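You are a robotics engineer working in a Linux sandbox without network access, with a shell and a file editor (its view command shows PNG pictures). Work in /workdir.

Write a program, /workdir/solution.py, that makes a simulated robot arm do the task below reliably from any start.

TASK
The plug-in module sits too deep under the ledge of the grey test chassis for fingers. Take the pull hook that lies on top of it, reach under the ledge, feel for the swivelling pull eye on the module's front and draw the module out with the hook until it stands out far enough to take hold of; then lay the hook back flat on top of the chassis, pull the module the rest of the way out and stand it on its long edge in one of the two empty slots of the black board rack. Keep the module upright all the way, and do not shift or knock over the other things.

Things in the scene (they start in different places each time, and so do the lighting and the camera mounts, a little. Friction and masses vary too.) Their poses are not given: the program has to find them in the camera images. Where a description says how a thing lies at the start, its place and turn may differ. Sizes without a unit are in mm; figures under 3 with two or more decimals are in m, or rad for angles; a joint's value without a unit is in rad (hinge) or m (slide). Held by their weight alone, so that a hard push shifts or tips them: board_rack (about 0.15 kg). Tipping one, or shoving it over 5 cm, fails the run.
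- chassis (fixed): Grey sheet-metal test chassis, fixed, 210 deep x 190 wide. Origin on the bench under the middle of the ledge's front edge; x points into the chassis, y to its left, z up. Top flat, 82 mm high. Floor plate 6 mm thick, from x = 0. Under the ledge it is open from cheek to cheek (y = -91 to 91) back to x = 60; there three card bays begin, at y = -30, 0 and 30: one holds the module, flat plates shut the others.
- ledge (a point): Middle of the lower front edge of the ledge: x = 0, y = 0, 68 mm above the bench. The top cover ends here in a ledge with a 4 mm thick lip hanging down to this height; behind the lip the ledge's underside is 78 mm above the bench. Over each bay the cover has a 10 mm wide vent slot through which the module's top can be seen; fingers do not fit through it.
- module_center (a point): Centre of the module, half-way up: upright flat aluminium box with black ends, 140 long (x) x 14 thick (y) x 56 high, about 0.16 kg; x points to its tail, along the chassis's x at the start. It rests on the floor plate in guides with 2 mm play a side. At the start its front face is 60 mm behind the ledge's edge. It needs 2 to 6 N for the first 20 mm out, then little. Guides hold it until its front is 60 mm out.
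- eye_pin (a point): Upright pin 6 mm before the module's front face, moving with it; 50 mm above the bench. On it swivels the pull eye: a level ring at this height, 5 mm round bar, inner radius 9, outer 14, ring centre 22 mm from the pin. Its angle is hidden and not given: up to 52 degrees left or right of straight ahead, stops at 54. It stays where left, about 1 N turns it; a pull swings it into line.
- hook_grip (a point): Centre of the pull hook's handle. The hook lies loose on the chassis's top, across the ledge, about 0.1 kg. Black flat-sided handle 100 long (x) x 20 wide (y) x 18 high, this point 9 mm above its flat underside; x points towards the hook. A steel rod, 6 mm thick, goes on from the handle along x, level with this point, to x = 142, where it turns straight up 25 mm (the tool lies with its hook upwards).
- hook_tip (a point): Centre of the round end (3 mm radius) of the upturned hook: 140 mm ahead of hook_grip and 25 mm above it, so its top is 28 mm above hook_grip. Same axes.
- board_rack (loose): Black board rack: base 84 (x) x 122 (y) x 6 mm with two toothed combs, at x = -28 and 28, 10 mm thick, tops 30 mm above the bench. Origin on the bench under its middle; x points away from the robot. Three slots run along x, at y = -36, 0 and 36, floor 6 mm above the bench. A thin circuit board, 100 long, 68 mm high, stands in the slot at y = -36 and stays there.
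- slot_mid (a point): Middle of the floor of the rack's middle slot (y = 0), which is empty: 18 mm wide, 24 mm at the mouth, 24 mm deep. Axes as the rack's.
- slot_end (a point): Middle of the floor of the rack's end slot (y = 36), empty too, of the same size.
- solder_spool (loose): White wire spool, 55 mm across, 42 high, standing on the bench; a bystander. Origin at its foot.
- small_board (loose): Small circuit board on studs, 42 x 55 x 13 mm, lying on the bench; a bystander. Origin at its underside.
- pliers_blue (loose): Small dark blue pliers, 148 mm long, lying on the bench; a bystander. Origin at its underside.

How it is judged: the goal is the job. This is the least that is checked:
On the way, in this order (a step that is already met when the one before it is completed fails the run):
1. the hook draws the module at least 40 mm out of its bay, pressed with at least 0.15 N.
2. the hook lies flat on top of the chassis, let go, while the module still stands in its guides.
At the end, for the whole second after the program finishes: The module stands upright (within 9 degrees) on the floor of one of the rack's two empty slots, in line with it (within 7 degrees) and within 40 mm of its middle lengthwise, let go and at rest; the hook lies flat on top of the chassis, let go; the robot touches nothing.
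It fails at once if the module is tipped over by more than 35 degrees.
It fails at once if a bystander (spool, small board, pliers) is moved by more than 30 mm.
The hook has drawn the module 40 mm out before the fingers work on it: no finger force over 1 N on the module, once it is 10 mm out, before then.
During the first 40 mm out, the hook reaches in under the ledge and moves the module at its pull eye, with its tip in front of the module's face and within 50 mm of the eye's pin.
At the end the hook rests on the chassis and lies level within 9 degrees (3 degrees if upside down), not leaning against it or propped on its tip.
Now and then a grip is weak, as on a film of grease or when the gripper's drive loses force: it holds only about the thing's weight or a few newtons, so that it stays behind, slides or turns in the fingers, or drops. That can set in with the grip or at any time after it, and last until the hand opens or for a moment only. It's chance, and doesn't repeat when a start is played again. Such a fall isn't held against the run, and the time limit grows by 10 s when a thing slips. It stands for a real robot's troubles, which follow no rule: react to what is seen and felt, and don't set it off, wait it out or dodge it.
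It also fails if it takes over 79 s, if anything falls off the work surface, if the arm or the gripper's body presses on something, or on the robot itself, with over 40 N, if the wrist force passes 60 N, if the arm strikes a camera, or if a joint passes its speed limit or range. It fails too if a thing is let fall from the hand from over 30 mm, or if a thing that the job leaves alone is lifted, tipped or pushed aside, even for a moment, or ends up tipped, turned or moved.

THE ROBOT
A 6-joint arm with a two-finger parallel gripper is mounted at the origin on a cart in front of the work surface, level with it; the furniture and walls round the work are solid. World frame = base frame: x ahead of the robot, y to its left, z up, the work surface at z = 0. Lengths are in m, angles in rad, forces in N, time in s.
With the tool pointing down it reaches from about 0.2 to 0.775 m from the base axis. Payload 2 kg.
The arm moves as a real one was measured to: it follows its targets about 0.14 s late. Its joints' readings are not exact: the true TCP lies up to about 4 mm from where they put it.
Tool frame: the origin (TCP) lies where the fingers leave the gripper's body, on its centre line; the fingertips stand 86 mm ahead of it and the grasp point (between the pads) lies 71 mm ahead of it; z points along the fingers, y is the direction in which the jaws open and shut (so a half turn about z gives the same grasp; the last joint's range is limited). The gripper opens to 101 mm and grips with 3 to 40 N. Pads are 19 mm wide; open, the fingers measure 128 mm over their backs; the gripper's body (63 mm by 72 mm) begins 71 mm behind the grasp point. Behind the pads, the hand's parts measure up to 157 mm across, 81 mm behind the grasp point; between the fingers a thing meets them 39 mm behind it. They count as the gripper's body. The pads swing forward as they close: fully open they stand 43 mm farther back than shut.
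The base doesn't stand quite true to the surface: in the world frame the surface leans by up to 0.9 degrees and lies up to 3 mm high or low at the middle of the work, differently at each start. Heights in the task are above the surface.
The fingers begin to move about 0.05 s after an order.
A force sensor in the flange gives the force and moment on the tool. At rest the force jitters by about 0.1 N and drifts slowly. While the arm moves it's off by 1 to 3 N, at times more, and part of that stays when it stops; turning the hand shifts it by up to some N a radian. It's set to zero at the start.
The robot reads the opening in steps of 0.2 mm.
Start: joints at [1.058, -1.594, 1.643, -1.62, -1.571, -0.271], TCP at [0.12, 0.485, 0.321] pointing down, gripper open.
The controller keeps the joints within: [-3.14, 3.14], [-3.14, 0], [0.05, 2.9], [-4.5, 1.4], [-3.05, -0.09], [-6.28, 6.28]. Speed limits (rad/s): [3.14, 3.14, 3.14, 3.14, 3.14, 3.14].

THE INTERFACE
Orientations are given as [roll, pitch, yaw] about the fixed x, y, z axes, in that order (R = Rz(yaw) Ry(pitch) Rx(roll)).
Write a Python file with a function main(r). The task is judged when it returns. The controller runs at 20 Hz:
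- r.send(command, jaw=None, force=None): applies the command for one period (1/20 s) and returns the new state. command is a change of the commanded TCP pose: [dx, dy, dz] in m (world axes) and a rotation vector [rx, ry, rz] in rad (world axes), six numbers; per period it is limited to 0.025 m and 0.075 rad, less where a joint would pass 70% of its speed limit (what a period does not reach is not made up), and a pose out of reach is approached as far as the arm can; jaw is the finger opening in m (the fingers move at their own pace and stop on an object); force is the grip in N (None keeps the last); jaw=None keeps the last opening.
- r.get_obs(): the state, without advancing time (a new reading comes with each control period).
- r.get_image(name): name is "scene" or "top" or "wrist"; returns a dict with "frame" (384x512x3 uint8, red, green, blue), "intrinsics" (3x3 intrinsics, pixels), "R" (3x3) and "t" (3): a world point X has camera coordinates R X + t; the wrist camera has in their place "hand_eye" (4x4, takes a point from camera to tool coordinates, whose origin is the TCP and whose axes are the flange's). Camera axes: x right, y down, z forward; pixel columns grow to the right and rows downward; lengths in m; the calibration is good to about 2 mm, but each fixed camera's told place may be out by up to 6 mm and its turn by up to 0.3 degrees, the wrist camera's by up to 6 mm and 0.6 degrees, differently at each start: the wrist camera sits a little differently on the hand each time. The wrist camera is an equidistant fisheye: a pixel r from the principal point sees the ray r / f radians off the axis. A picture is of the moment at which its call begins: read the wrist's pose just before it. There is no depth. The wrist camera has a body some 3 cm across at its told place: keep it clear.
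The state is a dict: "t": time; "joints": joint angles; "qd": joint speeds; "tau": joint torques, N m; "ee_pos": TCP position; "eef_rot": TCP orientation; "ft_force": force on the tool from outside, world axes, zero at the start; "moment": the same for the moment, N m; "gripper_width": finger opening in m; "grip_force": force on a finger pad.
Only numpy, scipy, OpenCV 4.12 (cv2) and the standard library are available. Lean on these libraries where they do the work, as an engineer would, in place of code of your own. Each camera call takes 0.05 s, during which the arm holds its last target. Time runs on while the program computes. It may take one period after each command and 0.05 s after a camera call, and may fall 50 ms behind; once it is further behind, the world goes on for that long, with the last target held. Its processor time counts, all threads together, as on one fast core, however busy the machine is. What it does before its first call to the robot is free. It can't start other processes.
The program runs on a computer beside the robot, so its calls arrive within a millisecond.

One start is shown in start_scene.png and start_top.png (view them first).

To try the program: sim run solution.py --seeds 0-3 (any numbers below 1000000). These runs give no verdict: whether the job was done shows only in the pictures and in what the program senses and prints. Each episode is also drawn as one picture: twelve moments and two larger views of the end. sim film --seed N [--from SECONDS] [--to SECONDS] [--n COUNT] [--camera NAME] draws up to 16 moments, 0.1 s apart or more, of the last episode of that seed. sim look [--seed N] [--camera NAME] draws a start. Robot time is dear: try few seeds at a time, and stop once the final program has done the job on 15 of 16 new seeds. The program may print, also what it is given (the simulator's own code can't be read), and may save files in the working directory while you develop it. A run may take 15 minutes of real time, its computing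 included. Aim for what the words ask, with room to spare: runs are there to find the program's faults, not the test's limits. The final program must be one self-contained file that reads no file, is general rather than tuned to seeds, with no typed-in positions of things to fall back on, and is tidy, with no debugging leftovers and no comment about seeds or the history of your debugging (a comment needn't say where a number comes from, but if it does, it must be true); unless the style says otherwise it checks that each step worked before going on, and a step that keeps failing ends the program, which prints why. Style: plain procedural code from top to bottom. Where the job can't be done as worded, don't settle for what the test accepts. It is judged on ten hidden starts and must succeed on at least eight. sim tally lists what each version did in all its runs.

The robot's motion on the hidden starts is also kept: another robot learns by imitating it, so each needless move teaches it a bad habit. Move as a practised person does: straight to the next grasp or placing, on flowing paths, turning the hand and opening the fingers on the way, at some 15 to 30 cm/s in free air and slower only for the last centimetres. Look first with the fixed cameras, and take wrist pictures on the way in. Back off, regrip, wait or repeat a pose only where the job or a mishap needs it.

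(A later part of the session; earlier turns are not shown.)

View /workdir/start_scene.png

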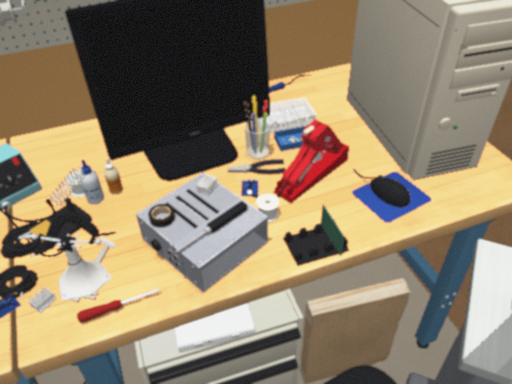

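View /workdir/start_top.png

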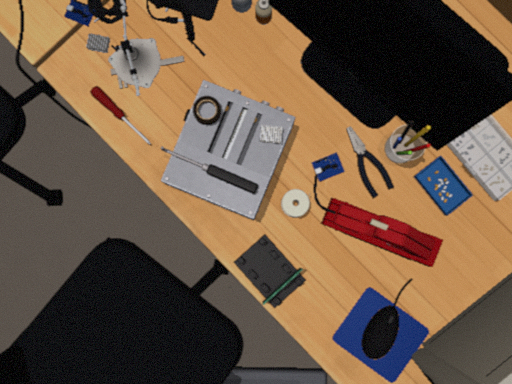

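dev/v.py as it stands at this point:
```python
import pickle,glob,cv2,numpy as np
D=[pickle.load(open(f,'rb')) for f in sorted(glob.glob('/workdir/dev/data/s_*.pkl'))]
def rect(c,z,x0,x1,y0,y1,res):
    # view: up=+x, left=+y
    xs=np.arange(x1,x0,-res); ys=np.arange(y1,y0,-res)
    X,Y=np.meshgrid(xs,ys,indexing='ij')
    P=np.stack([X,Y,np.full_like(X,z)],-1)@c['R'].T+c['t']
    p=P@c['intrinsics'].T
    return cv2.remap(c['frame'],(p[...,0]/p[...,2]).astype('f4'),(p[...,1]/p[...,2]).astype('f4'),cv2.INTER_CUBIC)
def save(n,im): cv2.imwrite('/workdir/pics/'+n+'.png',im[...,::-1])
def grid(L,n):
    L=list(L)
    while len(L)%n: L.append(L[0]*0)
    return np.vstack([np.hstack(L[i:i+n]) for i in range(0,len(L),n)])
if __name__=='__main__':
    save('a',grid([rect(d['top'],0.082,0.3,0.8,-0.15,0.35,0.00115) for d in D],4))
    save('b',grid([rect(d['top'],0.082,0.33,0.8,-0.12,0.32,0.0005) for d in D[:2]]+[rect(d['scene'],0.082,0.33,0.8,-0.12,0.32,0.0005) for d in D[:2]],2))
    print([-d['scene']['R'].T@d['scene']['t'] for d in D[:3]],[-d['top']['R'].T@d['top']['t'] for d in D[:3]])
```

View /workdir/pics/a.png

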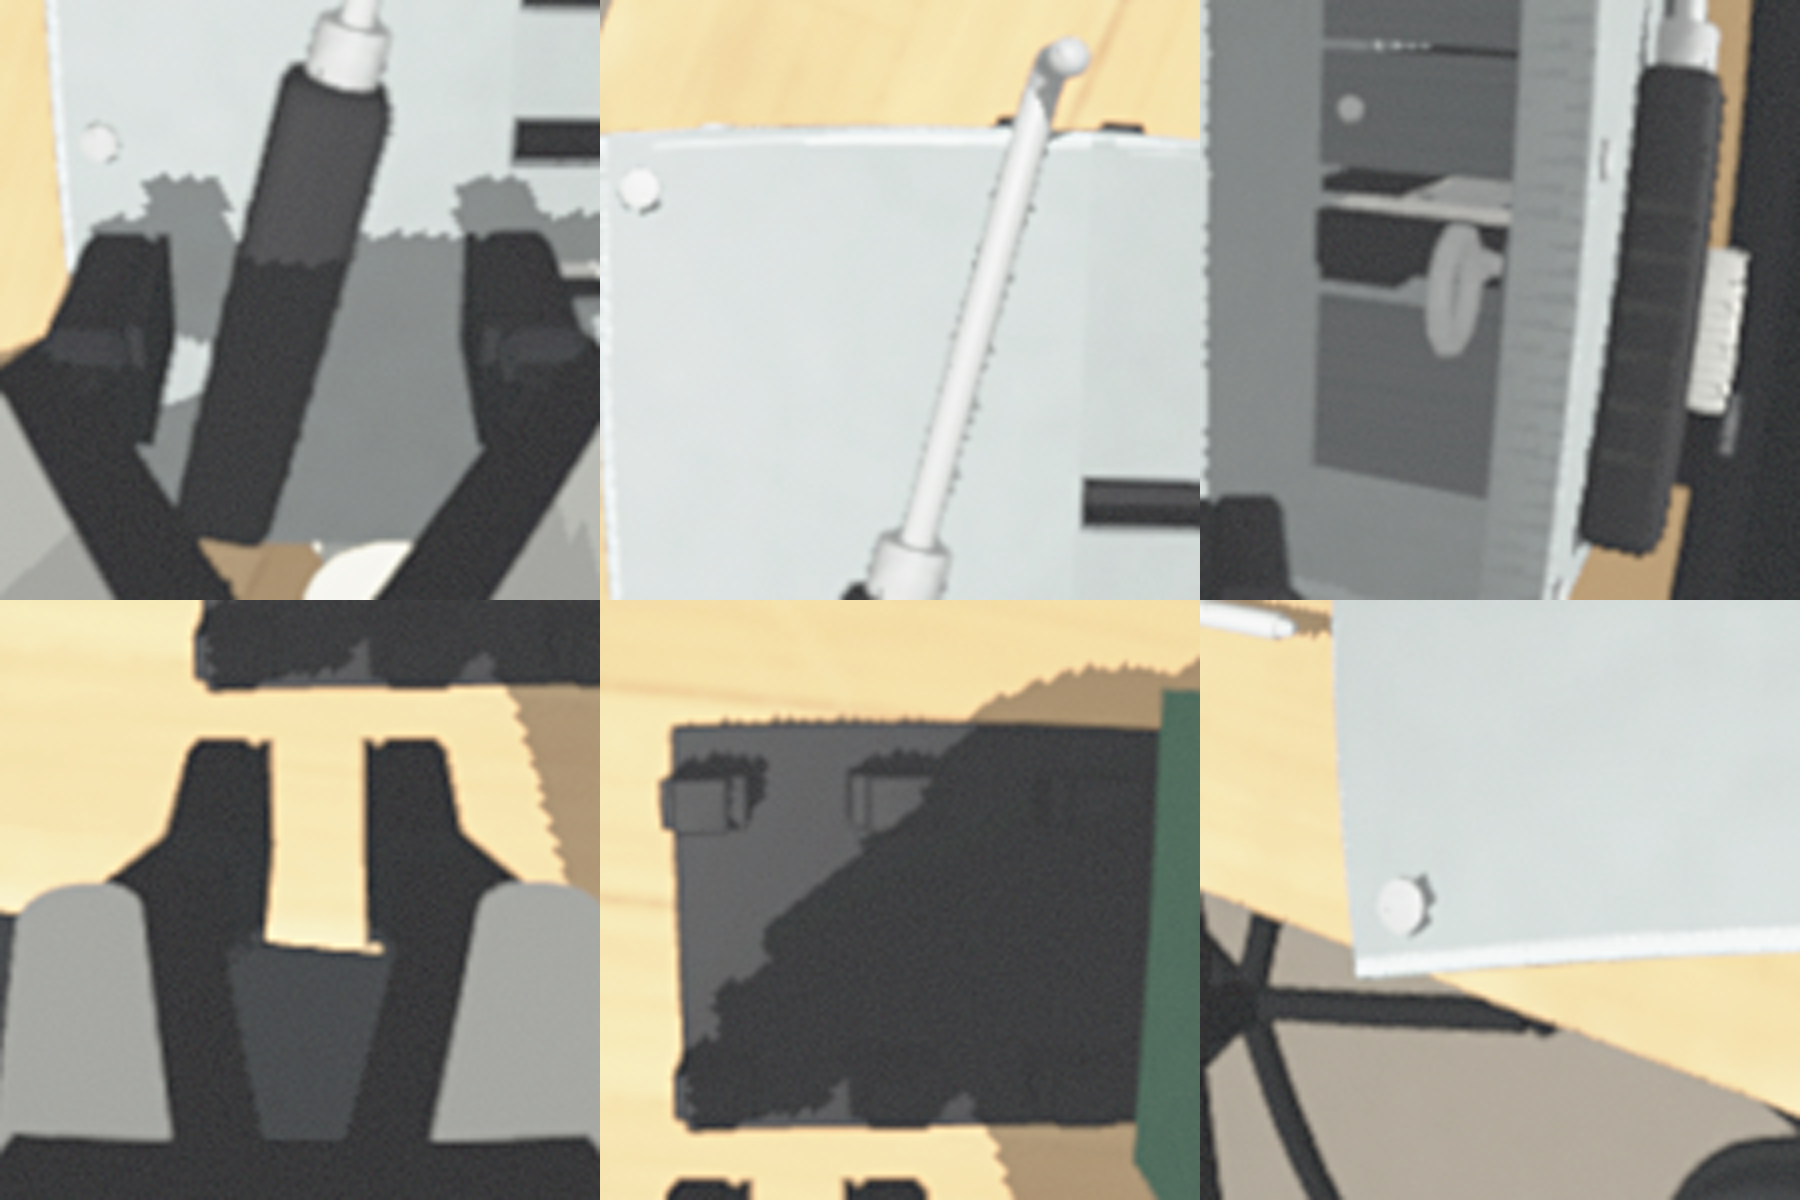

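```bash
cd /workdir/dev; cat > p1_vision.py <<'E'
"""Draw the plug-in module out with the pull hook and stand it in the board rack.

Every frame used here has z up. The "hand" frame has its origin between the shut
fingertips and x towards the wrist camera's side. Lengths are in m.
"""
import cv2
import numpy as np
from scipy.spatial.transform import Rotation

cv2.setNumThreads(1)
MM = 0.001
DEG = np.pi / 180
PERIOD = 0.05

TOP = 82 * MM                       # height of the chassis's top
BAYS = np.array([-30, 0, 30]) * MM
TIP = np.array([140, 0, 25]) * MM   # the hook's tip in the hook's frame

# Outlines for the edge fit: low corner, high corner, rounding of the edges (mm), point spacing (mm).
BOXES = {
    "chassis": ((0, -95, 0), (210, 95, 82), 1.0, 8),
    "hook": ((-50, -10, -9), (50, 10, 9), 3.0, 3),
    "rack": ((-42, -61, 0), (42, 61, 6), 0.3, 4),
    "module": ((-70, -7, -28), (70, 7, 28), 0.5, 3),
}

# The estimate: each body's pose in its parent's frame, and one joint covariance.
NAMES = ["hand", "wrist", "top", "chassis", "hook", "rack", "module"]
SLOT = {name: slice(6 * i, 6 * i + 6) for i, name in enumerate(NAMES)}
POSE = {name: np.eye(4) for name in NAMES}
PARENT = dict.fromkeys(NAMES)
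COV = np.eye(6 * len(NAMES))


class Stop(Exception):
    """The job cannot go on."""


# ---------------------------------------------------------------- geometry

def frame(x=0.0, y=0.0, z=0.0, roll=0.0, pitch=0.0, yaw=0.0):
    T = np.eye(4)
    T[:3, :3] = Rotation.from_euler("xyz", [roll, pitch, yaw]).as_matrix()
    T[:3, 3] = x, y, z
    return T


def six(T):
    return np.r_[T[:3, 3], Rotation.from_matrix(T[:3, :3]).as_euler("xyz")]


def carry(T, points):
    return points @ T[:3, :3].T + T[:3, 3]


def heading(yaw):
    return np.array([np.cos(yaw), np.sin(yaw)])


inv = np.linalg.inv
HAND_IN_TOOL = frame(z=86 * MM, roll=np.pi)


def hand_pose(obs):
    return frame(*obs["ee_pos"], *obs["eef_rot"]) @ HAND_IN_TOOL


def pad_rise(opening):
    """How far the fingertips stand back from their shut position; they swing on 55 mm links."""
    link, offset = 55 * MM, 3.3 * MM
    return np.sqrt(link ** 2 - offset ** 2) - np.sqrt(link ** 2 - (opening / 2 + offset) ** 2)


# ---------------------------------------------------------------- the estimate

def lineage(name):
    return [name] + lineage(PARENT[name]) if name else []


def world(name):
    return world(PARENT[name]) @ POSE[name] if name else np.eye(4)


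def in_chassis(name):
    return inv(POSE["chassis"]) @ world(name)


def variances(mm, degrees):
    return np.diag(np.r_[np.broadcast_to(mm, 3) * MM, np.broadcast_to(degrees, 3) * DEG] ** 2)


def place(name, parent, pose, mm, degrees):
    """Set a body's pose afresh, with its standard deviations."""
    PARENT[name], POSE[name] = parent, pose
    COV[SLOT[name], :] = COV[:, SLOT[name]] = 0
    loosen(name, mm, degrees)


def loosen(name, mm, degrees):
    COV[SLOT[name], SLOT[name]] += variances(mm, degrees)


# ---------------------------------------------------------------- pictures

def snap(r, camera):
    obs = r.get_obs()
    shot = r.get_image(camera)
    place("hand", None, hand_pose(obs), 0.2, 0.03)
    if camera == "wrist" and PARENT["wrist"] is None:
        place("wrist", "hand", inv(HAND_IN_TOOL) @ shot["hand_eye"], 3.5, 0.35)
    if camera == "top" and not POSE["top"][2, 3]:
        place("top", None, inv(np.vstack([np.c_[shot["R"], shot["t"]], [0, 0, 0, 1]])), 3.5, 0.18)
    return {"camera": camera, "image": shot["frame"].astype(np.float32), "K": shot["intrinsics"],
            "opening": obs["gripper_width"]}


def project(view, points):
    p = carry(inv(world(view["camera"])), points)
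    if view["camera"] == "wrist":
        off_axis = np.hypot(p[..., 0], p[..., 1]) + 1e-12
        scale = np.arctan2(off_axis, p[..., 2]) / off_axis
    else:
        scale = 1 / p[..., 2]
    return p[..., :2] * scale[..., None] * view["K"][[0, 1], [0, 1]] + view["K"][:2, 2]


def colours(view, pixels):
    return cv2.remap(view["image"], pixels.astype(np.float32), None, cv2.INTER_LINEAR,
                     borderMode=cv2.BORDER_REPLICATE)


def woodiness(rgb):
    """1 on the bench's wood, in light or shade; 0 on grey, black, white, blue and red."""
    red, green, blue = np.moveaxis(rgb, -1, 0)
    return np.clip(((red - blue) / (red + blue + 20) - 0.05) / 0.17, 0, 1) * np.clip((green / (red + 1) - 0.4) / 0.1, 0, 1)


def lightness(rgb):
    """0 on black things, 1 on anything lighter, in light or shade."""
    return np.clip((rgb.mean(-1) - 30) / 100, 0, 1)


def in_sight(view, points, pixels):
    """Which points lie in the picture and are not hidden by the hand."""
    seen = np.all((pixels > 4) & (pixels < np.array(view["image"].shape[1::-1]) - 5), axis=-1)
    if view["camera"] == "wrist":
        eye, p = POSE["wrist"][:3, 3], carry(inv(POSE["hand"]), points)
        share = (eye[0] - 12 * MM) / np.maximum(eye[0] - p[..., 0], 1e-6)
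        crossing = eye + share[..., None] * (p - eye)
        half_width = view["opening"] / 2 + np.where(crossing[..., 2] < 20 * MM, 18 * MM, 45 * MM)
        seen &= ~((share < 1) & (crossing[..., 2] > -3 * MM) & (abs(crossing[..., 1]) < half_width))
    return seen


def outline(view, name):
    """Points on a body's silhouette and their outward normals, in the body's frame."""
    if name == "hand":
        return fingertip_outline(view["opening"])
    low, high, rounding, spacing = (np.array(v) * MM for v in BOXES[name])
    ends = np.array([low + rounding, high - rounding])
    eye = (inv(world(name)) @ world(view["camera"]))[:3, 3]
    facing = np.array([eye < ends[0], eye > ends[1]])
    points, normals = [], []
    for along, a, b in ((0, 1, 2), (1, 2, 0), (2, 0, 1)):
        for i, j in ((0, 0), (0, 1), (1, 0), (1, 1)):
            steps = np.arange(ends[0, along] + spacing / 2, ends[1, along], spacing)
            if facing[i, a] == facing[j, b]:
                continue
            p = np.zeros((len(steps), 3))
            p[:, along], p[:, a], p[:, b] = steps, ends[i, a], ends[j, b]
            n = np.cross(p - eye, np.eye(3)[along])
            n *= (np.sign(np.sum(n * (p - ends.mean(0)), 1)) / np.linalg.norm(n, axis=1))[:, None]
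            points.append(p + rounding * n)
            normals.append(n)
    return np.vstack(points), np.vstack(normals)


def fingertip_outline(opening):
    """The pads' inner edges and the fingers' ends, as the wrist camera sees them."""
    rise, points, normals = pad_rise(opening), [], []
    for side in (-1, 1):
        for z in np.linspace(1, 12, 8) * MM:
            points.append((-9.5 * MM, side * opening / 2, rise + z))
            normals.append((0, -side, 0))
        for y in np.linspace(4, 9, 5) * MM:
            points.append((9.5 * MM, side * (opening / 2 + y), rise))
            normals.append((0.91, 0, -0.41))
    return np.array(points), np.array(normals)


def edge_offsets(view, name, cov):
    """Look for a body's outline across its predicted place: Jacobian, offsets (px), share found."""
    T = world(name)
    points, normals = outline(view, name)
    points, normals = carry(T, points), normals @ T[:3, :3].T
    pixels = project(view, points)
    seen = in_sight(view, points, pixels) | (name == "hand")
    if seen.sum() < 6:
        return np.zeros((0, len(cov))), np.zeros(0), 0.0
    points, normals, pixels = points[seen], normals[seen], pixels[seen]
    slopes = (project(view, points[:, None] + 1e-4 * np.eye(3)) - pixels[:, None]) / 1e-4
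    across = np.einsum("nk,nkp->np", normals, slopes)
    across /= np.linalg.norm(across, axis=1, keepdims=True)
    gradient = np.einsum("nkp,np->nk", slopes, across)
    J = np.zeros((len(points), len(cov)))
    for sign, chain in ((1, lineage(name)), (-1, lineage(view["camera"]))):
        for body in chain:
            axes = world(PARENT[body])[:3, :3]
            lever = points - world(body)[:3, 3]
            J[:, SLOT[body]] += sign * np.c_[gradient @ axes, np.cross(lever, gradient) @ axes]
    spread = np.sqrt(np.sum((J @ cov) * J, 1) + 1.0)
    reach = int(np.clip(3 * spread.max(), 4, 30)) + 3
    steps = np.arange(-reach, reach + 1)
    rgb = colours(view, pixels[:, None] + steps[:, None] * across[:, None])
    profile = lightness(rgb) if name in ("hook", "hand") else woodiness(rgb)
    rise = profile[:, 4:] + profile[:, 3:-1] - profile[:, 1:-3] - profile[:, :-4]
    score = rise * np.exp(-0.5 * (steps[2:-2] / (2.5 * spread[:, None])) ** 2)
    best, rows = np.argmax(score[:, 1:-1], 1) + 1, np.arange(len(points))
    window = np.maximum(np.diff(profile)[rows[:, None], best[:, None] + np.arange(4)], 0)
    offsets = steps[best + 2] + window @ (np.arange(4) - 1.5) / (window.sum(1) + 1e-9)
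    good = score[rows, best] > 0.5
    return J[good], offsets[good], np.mean(good & (abs(offsets) < 1.5))


def fit(view, names, passes=2):
    """Robust Kalman update from the bodies' outlines. Returns the share of each outline that fits."""
    information, moved, cov = inv(COV), np.zeros(len(COV)), COV
    for _ in range(passes):
        found = [edge_offsets(view, name, cov) for name in names]
        J, offsets = np.vstack([f[0] for f in found]), np.concatenate([f[1] for f in found])
        step = np.zeros(len(COV))
        for width in (12, 5, 2.5, 1.2, 0.8):
            weights = 1 / (1 + ((offsets - J @ step) / width) ** 2) ** 2
            posterior = inv(information + (J.T * weights) @ J)
            step = posterior @ (J.T @ (weights * offsets) - information @ moved)
        for name in NAMES:
            change = step[SLOT[name]]
            POSE[name] = POSE[name].copy()
            POSE[name][:3, :3] = cv2.Rodrigues(change[3:])[0] @ POSE[name][:3, :3]
            POSE[name][:3, 3] += change[:3]
        moved += step
        cov = posterior + 0.03 * COV
    COV[:] = (posterior + posterior.T) / 2
    return {name: f[2] for name, f in zip(names, found)}


# ---------------------------------------------------------------- finding things from above

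def plan_view(view, T, xs, ys, z):
    """The picture resampled on a level grid of frame T; rows go with x, columns with y."""
    grid = np.stack(np.meshgrid(xs, ys, [z], indexing="ij"), -1)[:, :, 0]
    return colours(view, project(view, carry(T, grid)))


def match(layers, xs, ys, yaws):
    """Best (score, x, y, yaw) of a pattern. Each layer is a map and its weighted (x0, x1, y0, y1) boxes in mm."""
    cell = (xs[1] - xs[0]) / MM
    radius = max(np.hypot(max(-b[0], b[1]), max(-b[2], b[3])) for _, boxes in layers for b, _ in boxes)
    steps = np.arange(-int(radius / cell) - 1, int(radius / cell) + 2) * cell
    X, Y = np.meshgrid(steps, steps, indexing="ij")
    best = (-np.inf,)
    for yaw in yaws:
        u, v = X * np.cos(yaw) + Y * np.sin(yaw), Y * np.cos(yaw) - X * np.sin(yaw)
        score = 0
        for image, boxes in layers:
            kernel = 0
            for (x0, x1, y0, y1), weight in boxes:
                depth = np.minimum(np.minimum(u - x0, x1 - u), np.minimum(v - y0, y1 - v))
                kernel = kernel + weight * np.clip(depth / cell + 0.5, 0, 1)
            kernel = (kernel / kernel[kernel > 0].sum()).astype(np.float32)
            score = score + cv2.filter2D(image.astype(np.float32), -1, kernel)
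        i, j = np.unravel_index(np.argmax(score), score.shape)
        best = max(best, (score[i, j], xs[i], ys[j], yaw))
    return best


def bordered(x, y, band, depth):
    """Pattern of a rectangle of half-sizes x, y that is low inside, over the given depth, and high in a band round it."""
    outer, core = (x + band) * (y + band), max(x - depth, 0) * max(y - depth, 0)
    inside = (outer - x * y) / (x * y - core)
    boxes = [((-x - band, x + band, -y - band, y + band), 1), ((-x, x, -y, y), -1 - inside)]
    return boxes + [((depth - x, x - depth, depth - y, y - depth), inside)] * bool(core)


def find_chassis_and_rack(view):
    xs, ys = np.arange(0.28, 0.94, 4 * MM), np.arange(-0.40, 0.42, 4 * MM)
    wood = woodiness(plan_view(view, np.eye(4), xs, ys, TOP))
    score, x, y, yaw = match([(wood, bordered(105, 95, 16, 24))], xs, ys, np.arange(-44, 45, 4) * DEG)
    if score < 0.5:
        raise Stop("the chassis is not to be seen")
    place("chassis", None, frame(x, y, yaw=yaw) @ frame(x=-105 * MM), (12, 12, 2.5), (0.55, 0.55, 3))
    fit(view, ["chassis"], 3)

    rgb = plan_view(view, np.eye(4), xs, ys, 6 * MM)
    red, green, blue = np.moveaxis(rgb, -1, 0)
    board = np.clip((green - np.maximum(red, blue)) / 10, 0, 1)
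    layers = [(woodiness(rgb), bordered(42, 61, 10, 61)), (0.5 * board, [((-50, 50, -46, -32), 1)])]
    score, x, y, yaw = match(layers, xs, ys, np.arange(-78, 60, 6) * DEG)
    if score < 0.6:
        raise Stop("the rack is not to be seen")
    x, y, _, _, _, yaw = six(inv(POSE["chassis"]) @ frame(x, y, yaw=yaw))
    place("rack", "chassis", frame(x, y, yaw=yaw), (4, 4, 0.3), (0.1, 0.1, 4))
    fit(view, ["rack"], 3)


def find_hook(view):
    """Find the black handle on the chassis's top; the hook is at the end from which the rod goes on."""
    xs, ys = np.arange(-30, 240, 3) * MM, np.arange(-125, 125, 3) * MM
    light = lightness(plan_view(view, POSE["chassis"], xs, ys, TOP + 14 * MM))
    score, x, y, yaw = match([(light, bordered(50, 10, 7, 10))], xs, ys, np.arange(0, 180, 5) * DEG)
    if score < 0.3:
        raise Stop("the hook does not lie on the chassis")
    place("hook", "chassis", frame(x, y, TOP + 9 * MM, yaw=yaw), (3, 3, 0.1), (0.1, 0.1, 3))
    fit(view, ["hook"], 3)
    ridges = []
    for end in (1, -1):
        strip = plan_view(view, world("hook"), end * np.arange(64, 130, 3) * MM, np.arange(-8, 9, 2) * MM, 0)
        strip = np.log(strip.mean(-1) + 10)
        ridges.append(np.median(strip[:, 3:6].max(1) - strip[:, [0, 1, 7, 8]].mean(1)))
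    if ridges[1] > ridges[0]:
        POSE["hook"] = POSE["hook"] @ frame(yaw=np.pi)
    return score, ridges


def bay_brightness(view):
    """Log brightness, per bay, of what shows through its vent slot at the height of the module's top."""
    strips = [plan_view(view, POSE["chassis"], np.arange(90, 175, 4) * MM, y + np.arange(-3, 4, 1.5) * MM, TOP - 3 * MM)
              for y in BAYS]
    return np.log([np.median(s.mean(-1), 0).max() for s in strips])
E
cat > t1.py <<'E'
from v import *
import p1_vision as S, time
from p1_vision import *
np.set_printoptions(precision=2,suppress=True,linewidth=170)
class R:
    def __init__(s,o,c): s.o,s.c=o,c
    def get_obs(s): return s.o
    def get_image(s,n): return s.c
def reset():
    for n in NAMES: POSE[n]=np.eye(4); PARENT[n]=None
    COV[:]=np.eye(len(COV))
def draw(view,names,k=3):
    im=cv2.resize(view['image'].astype('u1'),None,fx=k,fy=k,interpolation=cv2.INTER_CUBIC)
    for n in names:
        P=carry(world(n),outline(view,n)[0]); px=project(view,P); s=in_sight(view,P,px)|(n=='hand')
        for p,ss in zip(px,s): cv2.circle(im,tuple(np.round((p+.5)*k-.5).astype(int).tolist()),1,(255,0,0) if ss else (0,0,255),-1)
    return im
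def f6(T): v=six(T); return np.r_[v[:3]*1000,v[3:]/DEG]
if __name__=='__main__':
    L=[]
    for i,d in enumerate(D):
        reset(); t=time.time(); v=snap(R(d['obs'],d['top']),'top'); find_chassis_and_rack(v); s=find_hook(v); t=time.time()-t
        sh=[edge_offsets(v,n,COV)[2] for n in('chassis','rack','hook')]
        print(i,f6(POSE['chassis']),f6(POSE['rack'])[[0,1,5]],f6(POSE['hook'])[[0,1,5]],round(s[0],2),np.array(s[1]),np.array(sh),bay_brightness(v),round(t,2))
        L.append(draw(v,['chassis','rack','hook'],2)[140:650,270:700])
    save('a',grid(L[20:40],5))
E
python3 t1.py
```

View /workdir/pics/a.png

```text
0 [610.15 121.48   0.33  -0.26  -0.23 -24.07] [ -34.19 -229.49  -14.28] [ 41.59 -33.9   75.58] 0.81 [0.11 0.03] [0.93 0.77 1.  ] [5.48 4.51 4.55] 0.26
1 [618.49 120.8   -1.17   0.26  -0.11 -22.54] [ -69.95 -234.45    0.15] [ 42.78 -43.34  89.04] 0.77 [0.12 0.01] [0.92 0.69 1.  ] [4.78 4.5  4.54] 0.25
2 [634.52 150.86  -3.01   0.51   0.23  -6.74] [ -93.8  -187.38  -26.57] [ 39.67 -19.56  88.6 ] 0.82 [0.19 0.01] [0.92 0.88 1.  ] [4.52 5.35 4.47] 0.25
3 [621.15 128.5   -1.91   0.35  -0.48 -13.34] [-115.27 -251.37  -18.47] [ 48.49 -38.8  105.12] 0.63 [0.07 0.02] [0.92 0.96 1.  ] [5.05 4.92 5.43] 0.24
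4 [640.52 142.64  -1.75   0.22  -0.02 -22.96] [ -65.07 -232.65  -12.15] [ 38.81 -25.62 103.69] 0.82 [0.1  0.02] [0.93 0.93 1.  ] [4.75 5.41 4.72] 0.27
5 [645.22 127.84  -3.1    0.8   -0.11 -19.19] [-116.29 -251.6    -4.64] [ 48.67 -48.66  81.09] 0.74 [0.18 0.01] [0.93 0.96 1.  ] [5.38 4.42 4.43] 0.25
6 [613.01 110.38   0.2   -0.07   0.14 -17.08] [ -58.54 -244.86  -16.07] [ 51.43 -32.67  75.84] 0.63 [ 0.13 -0.01] [0.92 0.8  1.  ] [5.3  4.67 4.7 ] 0.23
7 [627.8  136.26  -1.5    0.4   -0.36 -19.85] [ -98.18 -230.97  -15.34] [ 54.14 -42.01  92.75] 0.76 [0.05 0.01] [0.92 0.82 1.  ] [4.69 4.71 5.33] 0.23
8 [636.26 143.24  -2.43   0.16  -0.26  -9.72] [ -97.38 -180.6   -33.68] [ 47.2  -24.3   76.41] 0.68 [0.28 0.  ] [0.92 0.98 1.  ] [5.44 4.49 4.53] 0.24
9 [663.12  99.45  -1.7    0.42  -0.15  -9.96] [-164.6  -164.61  -12.82] [ 40.28 -19.7   98.52] 0.68 [0.25 0.01] [0.93 0.9  1.  ] [4.65 5.44 4.73] 0.24
10 [635.07 110.03  -1.97   0.22  -0.21 -21.55] [-116.67 -203.09  -18.45] [ 53.81 -41.59  82.07] 0.65 [0.15 0.01] [0.95 0.68 1.  ] [5.48 4.56 4.58] 0.25
11 [622.82 125.34  -2.9    0.08  -0.2  -23.48] [-104.35 -208.    -18.74] [ 45.07 -11.1   90.46] 0.79 [0.3  0.02] [0.92 0.79 1.  ] [4.55 4.57 4.91] 0.25
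12 [631.93  98.15  -1.69  -0.05  -0.47 -21.  ] [ -87.61 -228.39   -1.07] [ 39.33 -42.65 103.95] 0.75 [0.11 0.03] [0.92 0.83 1.  ] [5.16 5.45 5.16] 0.25
13 [654.03 116.6   -1.61  -0.32  -0.47  -8.2 ] [-190.14 -209.61  -35.82] [ 40.96 -32.04  90.39] 0.75 [0.22 0.01] [0.92 0.95 1.  ] [5.36 4.42 4.45] 0.25
14 [638.49 131.6   -1.01   0.34  -0.03 -19.47] [-127.92 -250.64  -28.39] [ 45.06 -40.5  105.16] 0.58 [0.2  0.02] [0.93 0.96 1.  ] [4.93 5.48 4.93] 0.24
15 [642.17 111.56  -2.33   0.61   0.05 -23.25] [ -77.73 -230.67  -15.13] [ 53.38 -37.23  87.91] 0.47 [0.2  0.03] [0.95 0.96 1.  ] [5.4  4.67 4.61] 0.25
16 [617.54 100.63   0.71   0.07  -0.47 -14.16] [  26.06 -393.29   -6.41] [ 41.27 -45.56  92.67] 0.79 [0.3  0.03] [0.92 0.47 1.  ] [4.76 4.37 4.39] 0.24
17 [628.15 116.53  -1.95  -0.04   0.09 -17.48] [ 141.51 -437.09  -34.01] [ 33.91 -43.46  87.04] 0.63 [0.09 0.01] [0.94 0.41 1.  ] [4.51 4.5  5.35] 0.25
18 [652.62  93.64   0.59  -0.45  -0.1  -22.67] [-128.37 -198.58  -12.18] [ 53.59 -37.16  94.46] 0.6 [0.08 0.02] [0.93 0.83 1.  ] [4.59 4.58 5.33] 0.25
19 [597.21 123.57  -1.8   -0.11  -0.22 -22.24] [ -36.16 -206.7   -26.42] [ 46.65 -20.45  94.03] 0.71 [0.31 0.03] [0.92 0.87 1.  ] [4.27 4.31 4.83] 0.24
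20 [601.05  63.75  -2.27   0.35  -0.38 -13.16] [-131.48 -158.49  -32.55] [ 43.83 -14.71  92.73] 0.7 [0.25 0.02] [0.93 0.79 1.  ] [4.54 4.82 4.5 ] 0.25
21 [608.77  87.98  -2.03   0.5   -0.17 -11.31] [ -84.57 -194.94  -17.59] [ 53.83 -40.    96.79] 0.59 [0.27 0.01] [0.92 0.95 1.  ] [4.97 4.77 5.44] 0.27
22 [647.56  65.49  -0.62  -0.46  -0.38 -18.14] [-100.56 -152.2   -13.4 ] [ 49.75 -32.2  102.36] 0.81 [0.18 0.04] [0.92 0.89 1.  ] [4.49 5.3  4.4 ] 0.26
23 [626.32  98.05  -1.23   0.07   0.   -17.16] [ -87.89 -139.83  -13.61] [ 40.44 -33.21  76.27] 0.62 [0.35 0.03] [0.92 0.46 1.  ] [4.95 4.69 4.66] 0.26
24 [657.63 107.4   -0.65   0.3   -0.26  -8.88] [-100.59  -76.55  -15.72] [ 37.81 -38.26  98.24] 0.44 [0.23 0.01] [0.92 0.98 1.  ] [4.93 4.68 5.43] 0.23
25 [624.15  66.24  -1.3    0.29  -0.52 -11.06] [-132.26 -160.44  -37.38] [ 36.33 -37.38 -86.42] 0.85 [-0.05  0.01] [0.93 0.9  1.  ] [5.35 4.69 4.7 ] 0.21
26 [663.66 108.22  -1.03  -0.12  -0.35 -15.58] [-105.07 -109.98  -16.49] [ 49.83 -14.96  93.36] 0.59 [0.19 0.01] [0.92 0.96 1.  ] [4.96 4.78 5.45] 0.23
27 [614.27  91.35   0.65   0.59  -0.4  -18.18] [-103.62 -189.76   -2.89] [ 35.48 -40.36 102.98] 0.83 [0.05 0.02] [0.92 0.92 1.  ] [5.27 4.84 4.74] 0.24
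28 [605.78  79.58  -4.     0.33  -0.1  -11.4 ] [ -78.13 -197.06  -17.24] [ 48.68 -37.77  97.97] 0.71 [0.33 0.02] [0.92 0.81 1.  ] [5.05 5.46 5.  ] 0.23
29 [633.35 127.43  -2.69  -0.09  -0.48  -6.23] [-130.01 -226.31  -32.66] [ 44.95 -42.44 100.58] 0.74 [0.5  0.01] [0.92 0.62 1.  ] [4.47 4.49 5.28] 0.22
30 [633.47  58.51  -1.38   0.31  -0.17  -9.18] [-176.15 -164.7   -27.87] [ 47.33 -47.85  75.98] 0.67 [0.36 0.02] [0.93 0.78 1.  ] [4.45 4.94 4.5 ] 0.25
31 [620.02 100.37   0.54  -0.23   0.01 -11.52] [-151.8  -201.19  -31.98] [ 50.54 -25.58  83.79] 0.55 [0.1  0.04] [0.92 0.8  1.  ] [4.53 5.37 4.59] 0.23
32 [590.26  77.19  -1.4    0.36  -0.17  -6.39] [-123.95 -167.77  -28.76] [ 47.67 -34.72  96.13] 0.87 [0.15 0.01] [0.94 0.68 1.  ] [4.77 4.59 4.84] 0.23
33 [615.59  62.58  -0.85   0.36   0.05 -12.85] [ -91.16 -172.91  -11.77] [ 35.76 -16.23  72.67] 0.69 [0.22 0.  ] [0.92 0.77 1.  ] [5.36 4.79 4.76] 0.23
34 [627.39 110.75  -1.78   0.03   0.17  -6.78] [ -90.5  -100.22  -18.75] [ 35.83 -17.5   74.5 ] 0.87 [0.18 0.01] [0.92 0.98 1.  ] [4.98 5.48 4.97] 0.23
35 [618.2  136.14  -2.28   0.47   0.05 -23.96] [ -68.43 -267.19  -20.33] [ 50.76 -47.48 101.3 ] 0.83 [0.32 0.02] [0.93 0.71 1.  ] [4.67 5.1  4.69] 0.23
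36 [617.77  92.03  -1.98  -0.1   -0.02 -20.16] [ 174.28 -402.65  -30.95] [ 44.67 -41.83  71.85] 0.68 [0.15 0.01] [0.94 0.41 1.  ] [5.15 4.53 4.54] 0.22
37 [631.91  65.    -2.55   0.21  -0.33  -5.92] [-111.26 -128.83  -15.4 ] [ 36.66 -38.43  71.65] 0.71 [0.18 0.05] [0.92 0.5  1.  ] [4.52 4.54 5.  ] 0.24
38 [638.66 135.29  -1.85  -0.04  -0.24 -18.86] [ -97.73 -162.53  -13.87] [ 51.7  -24.71  82.75] 0.88 [0.14 0.02] [0.92 0.91 1.  ] [4.66 5.37 4.58] 0.22
39 [635.53 120.56  -0.07  -0.26  -0.12 -14.95] [-146.6  -206.28  -32.46] [ 50.46 -35.05 101.84] 0.67 [0.11 0.01] [0.95 0.61 1.  ] [5.25 4.57 4.56] 0.24
```

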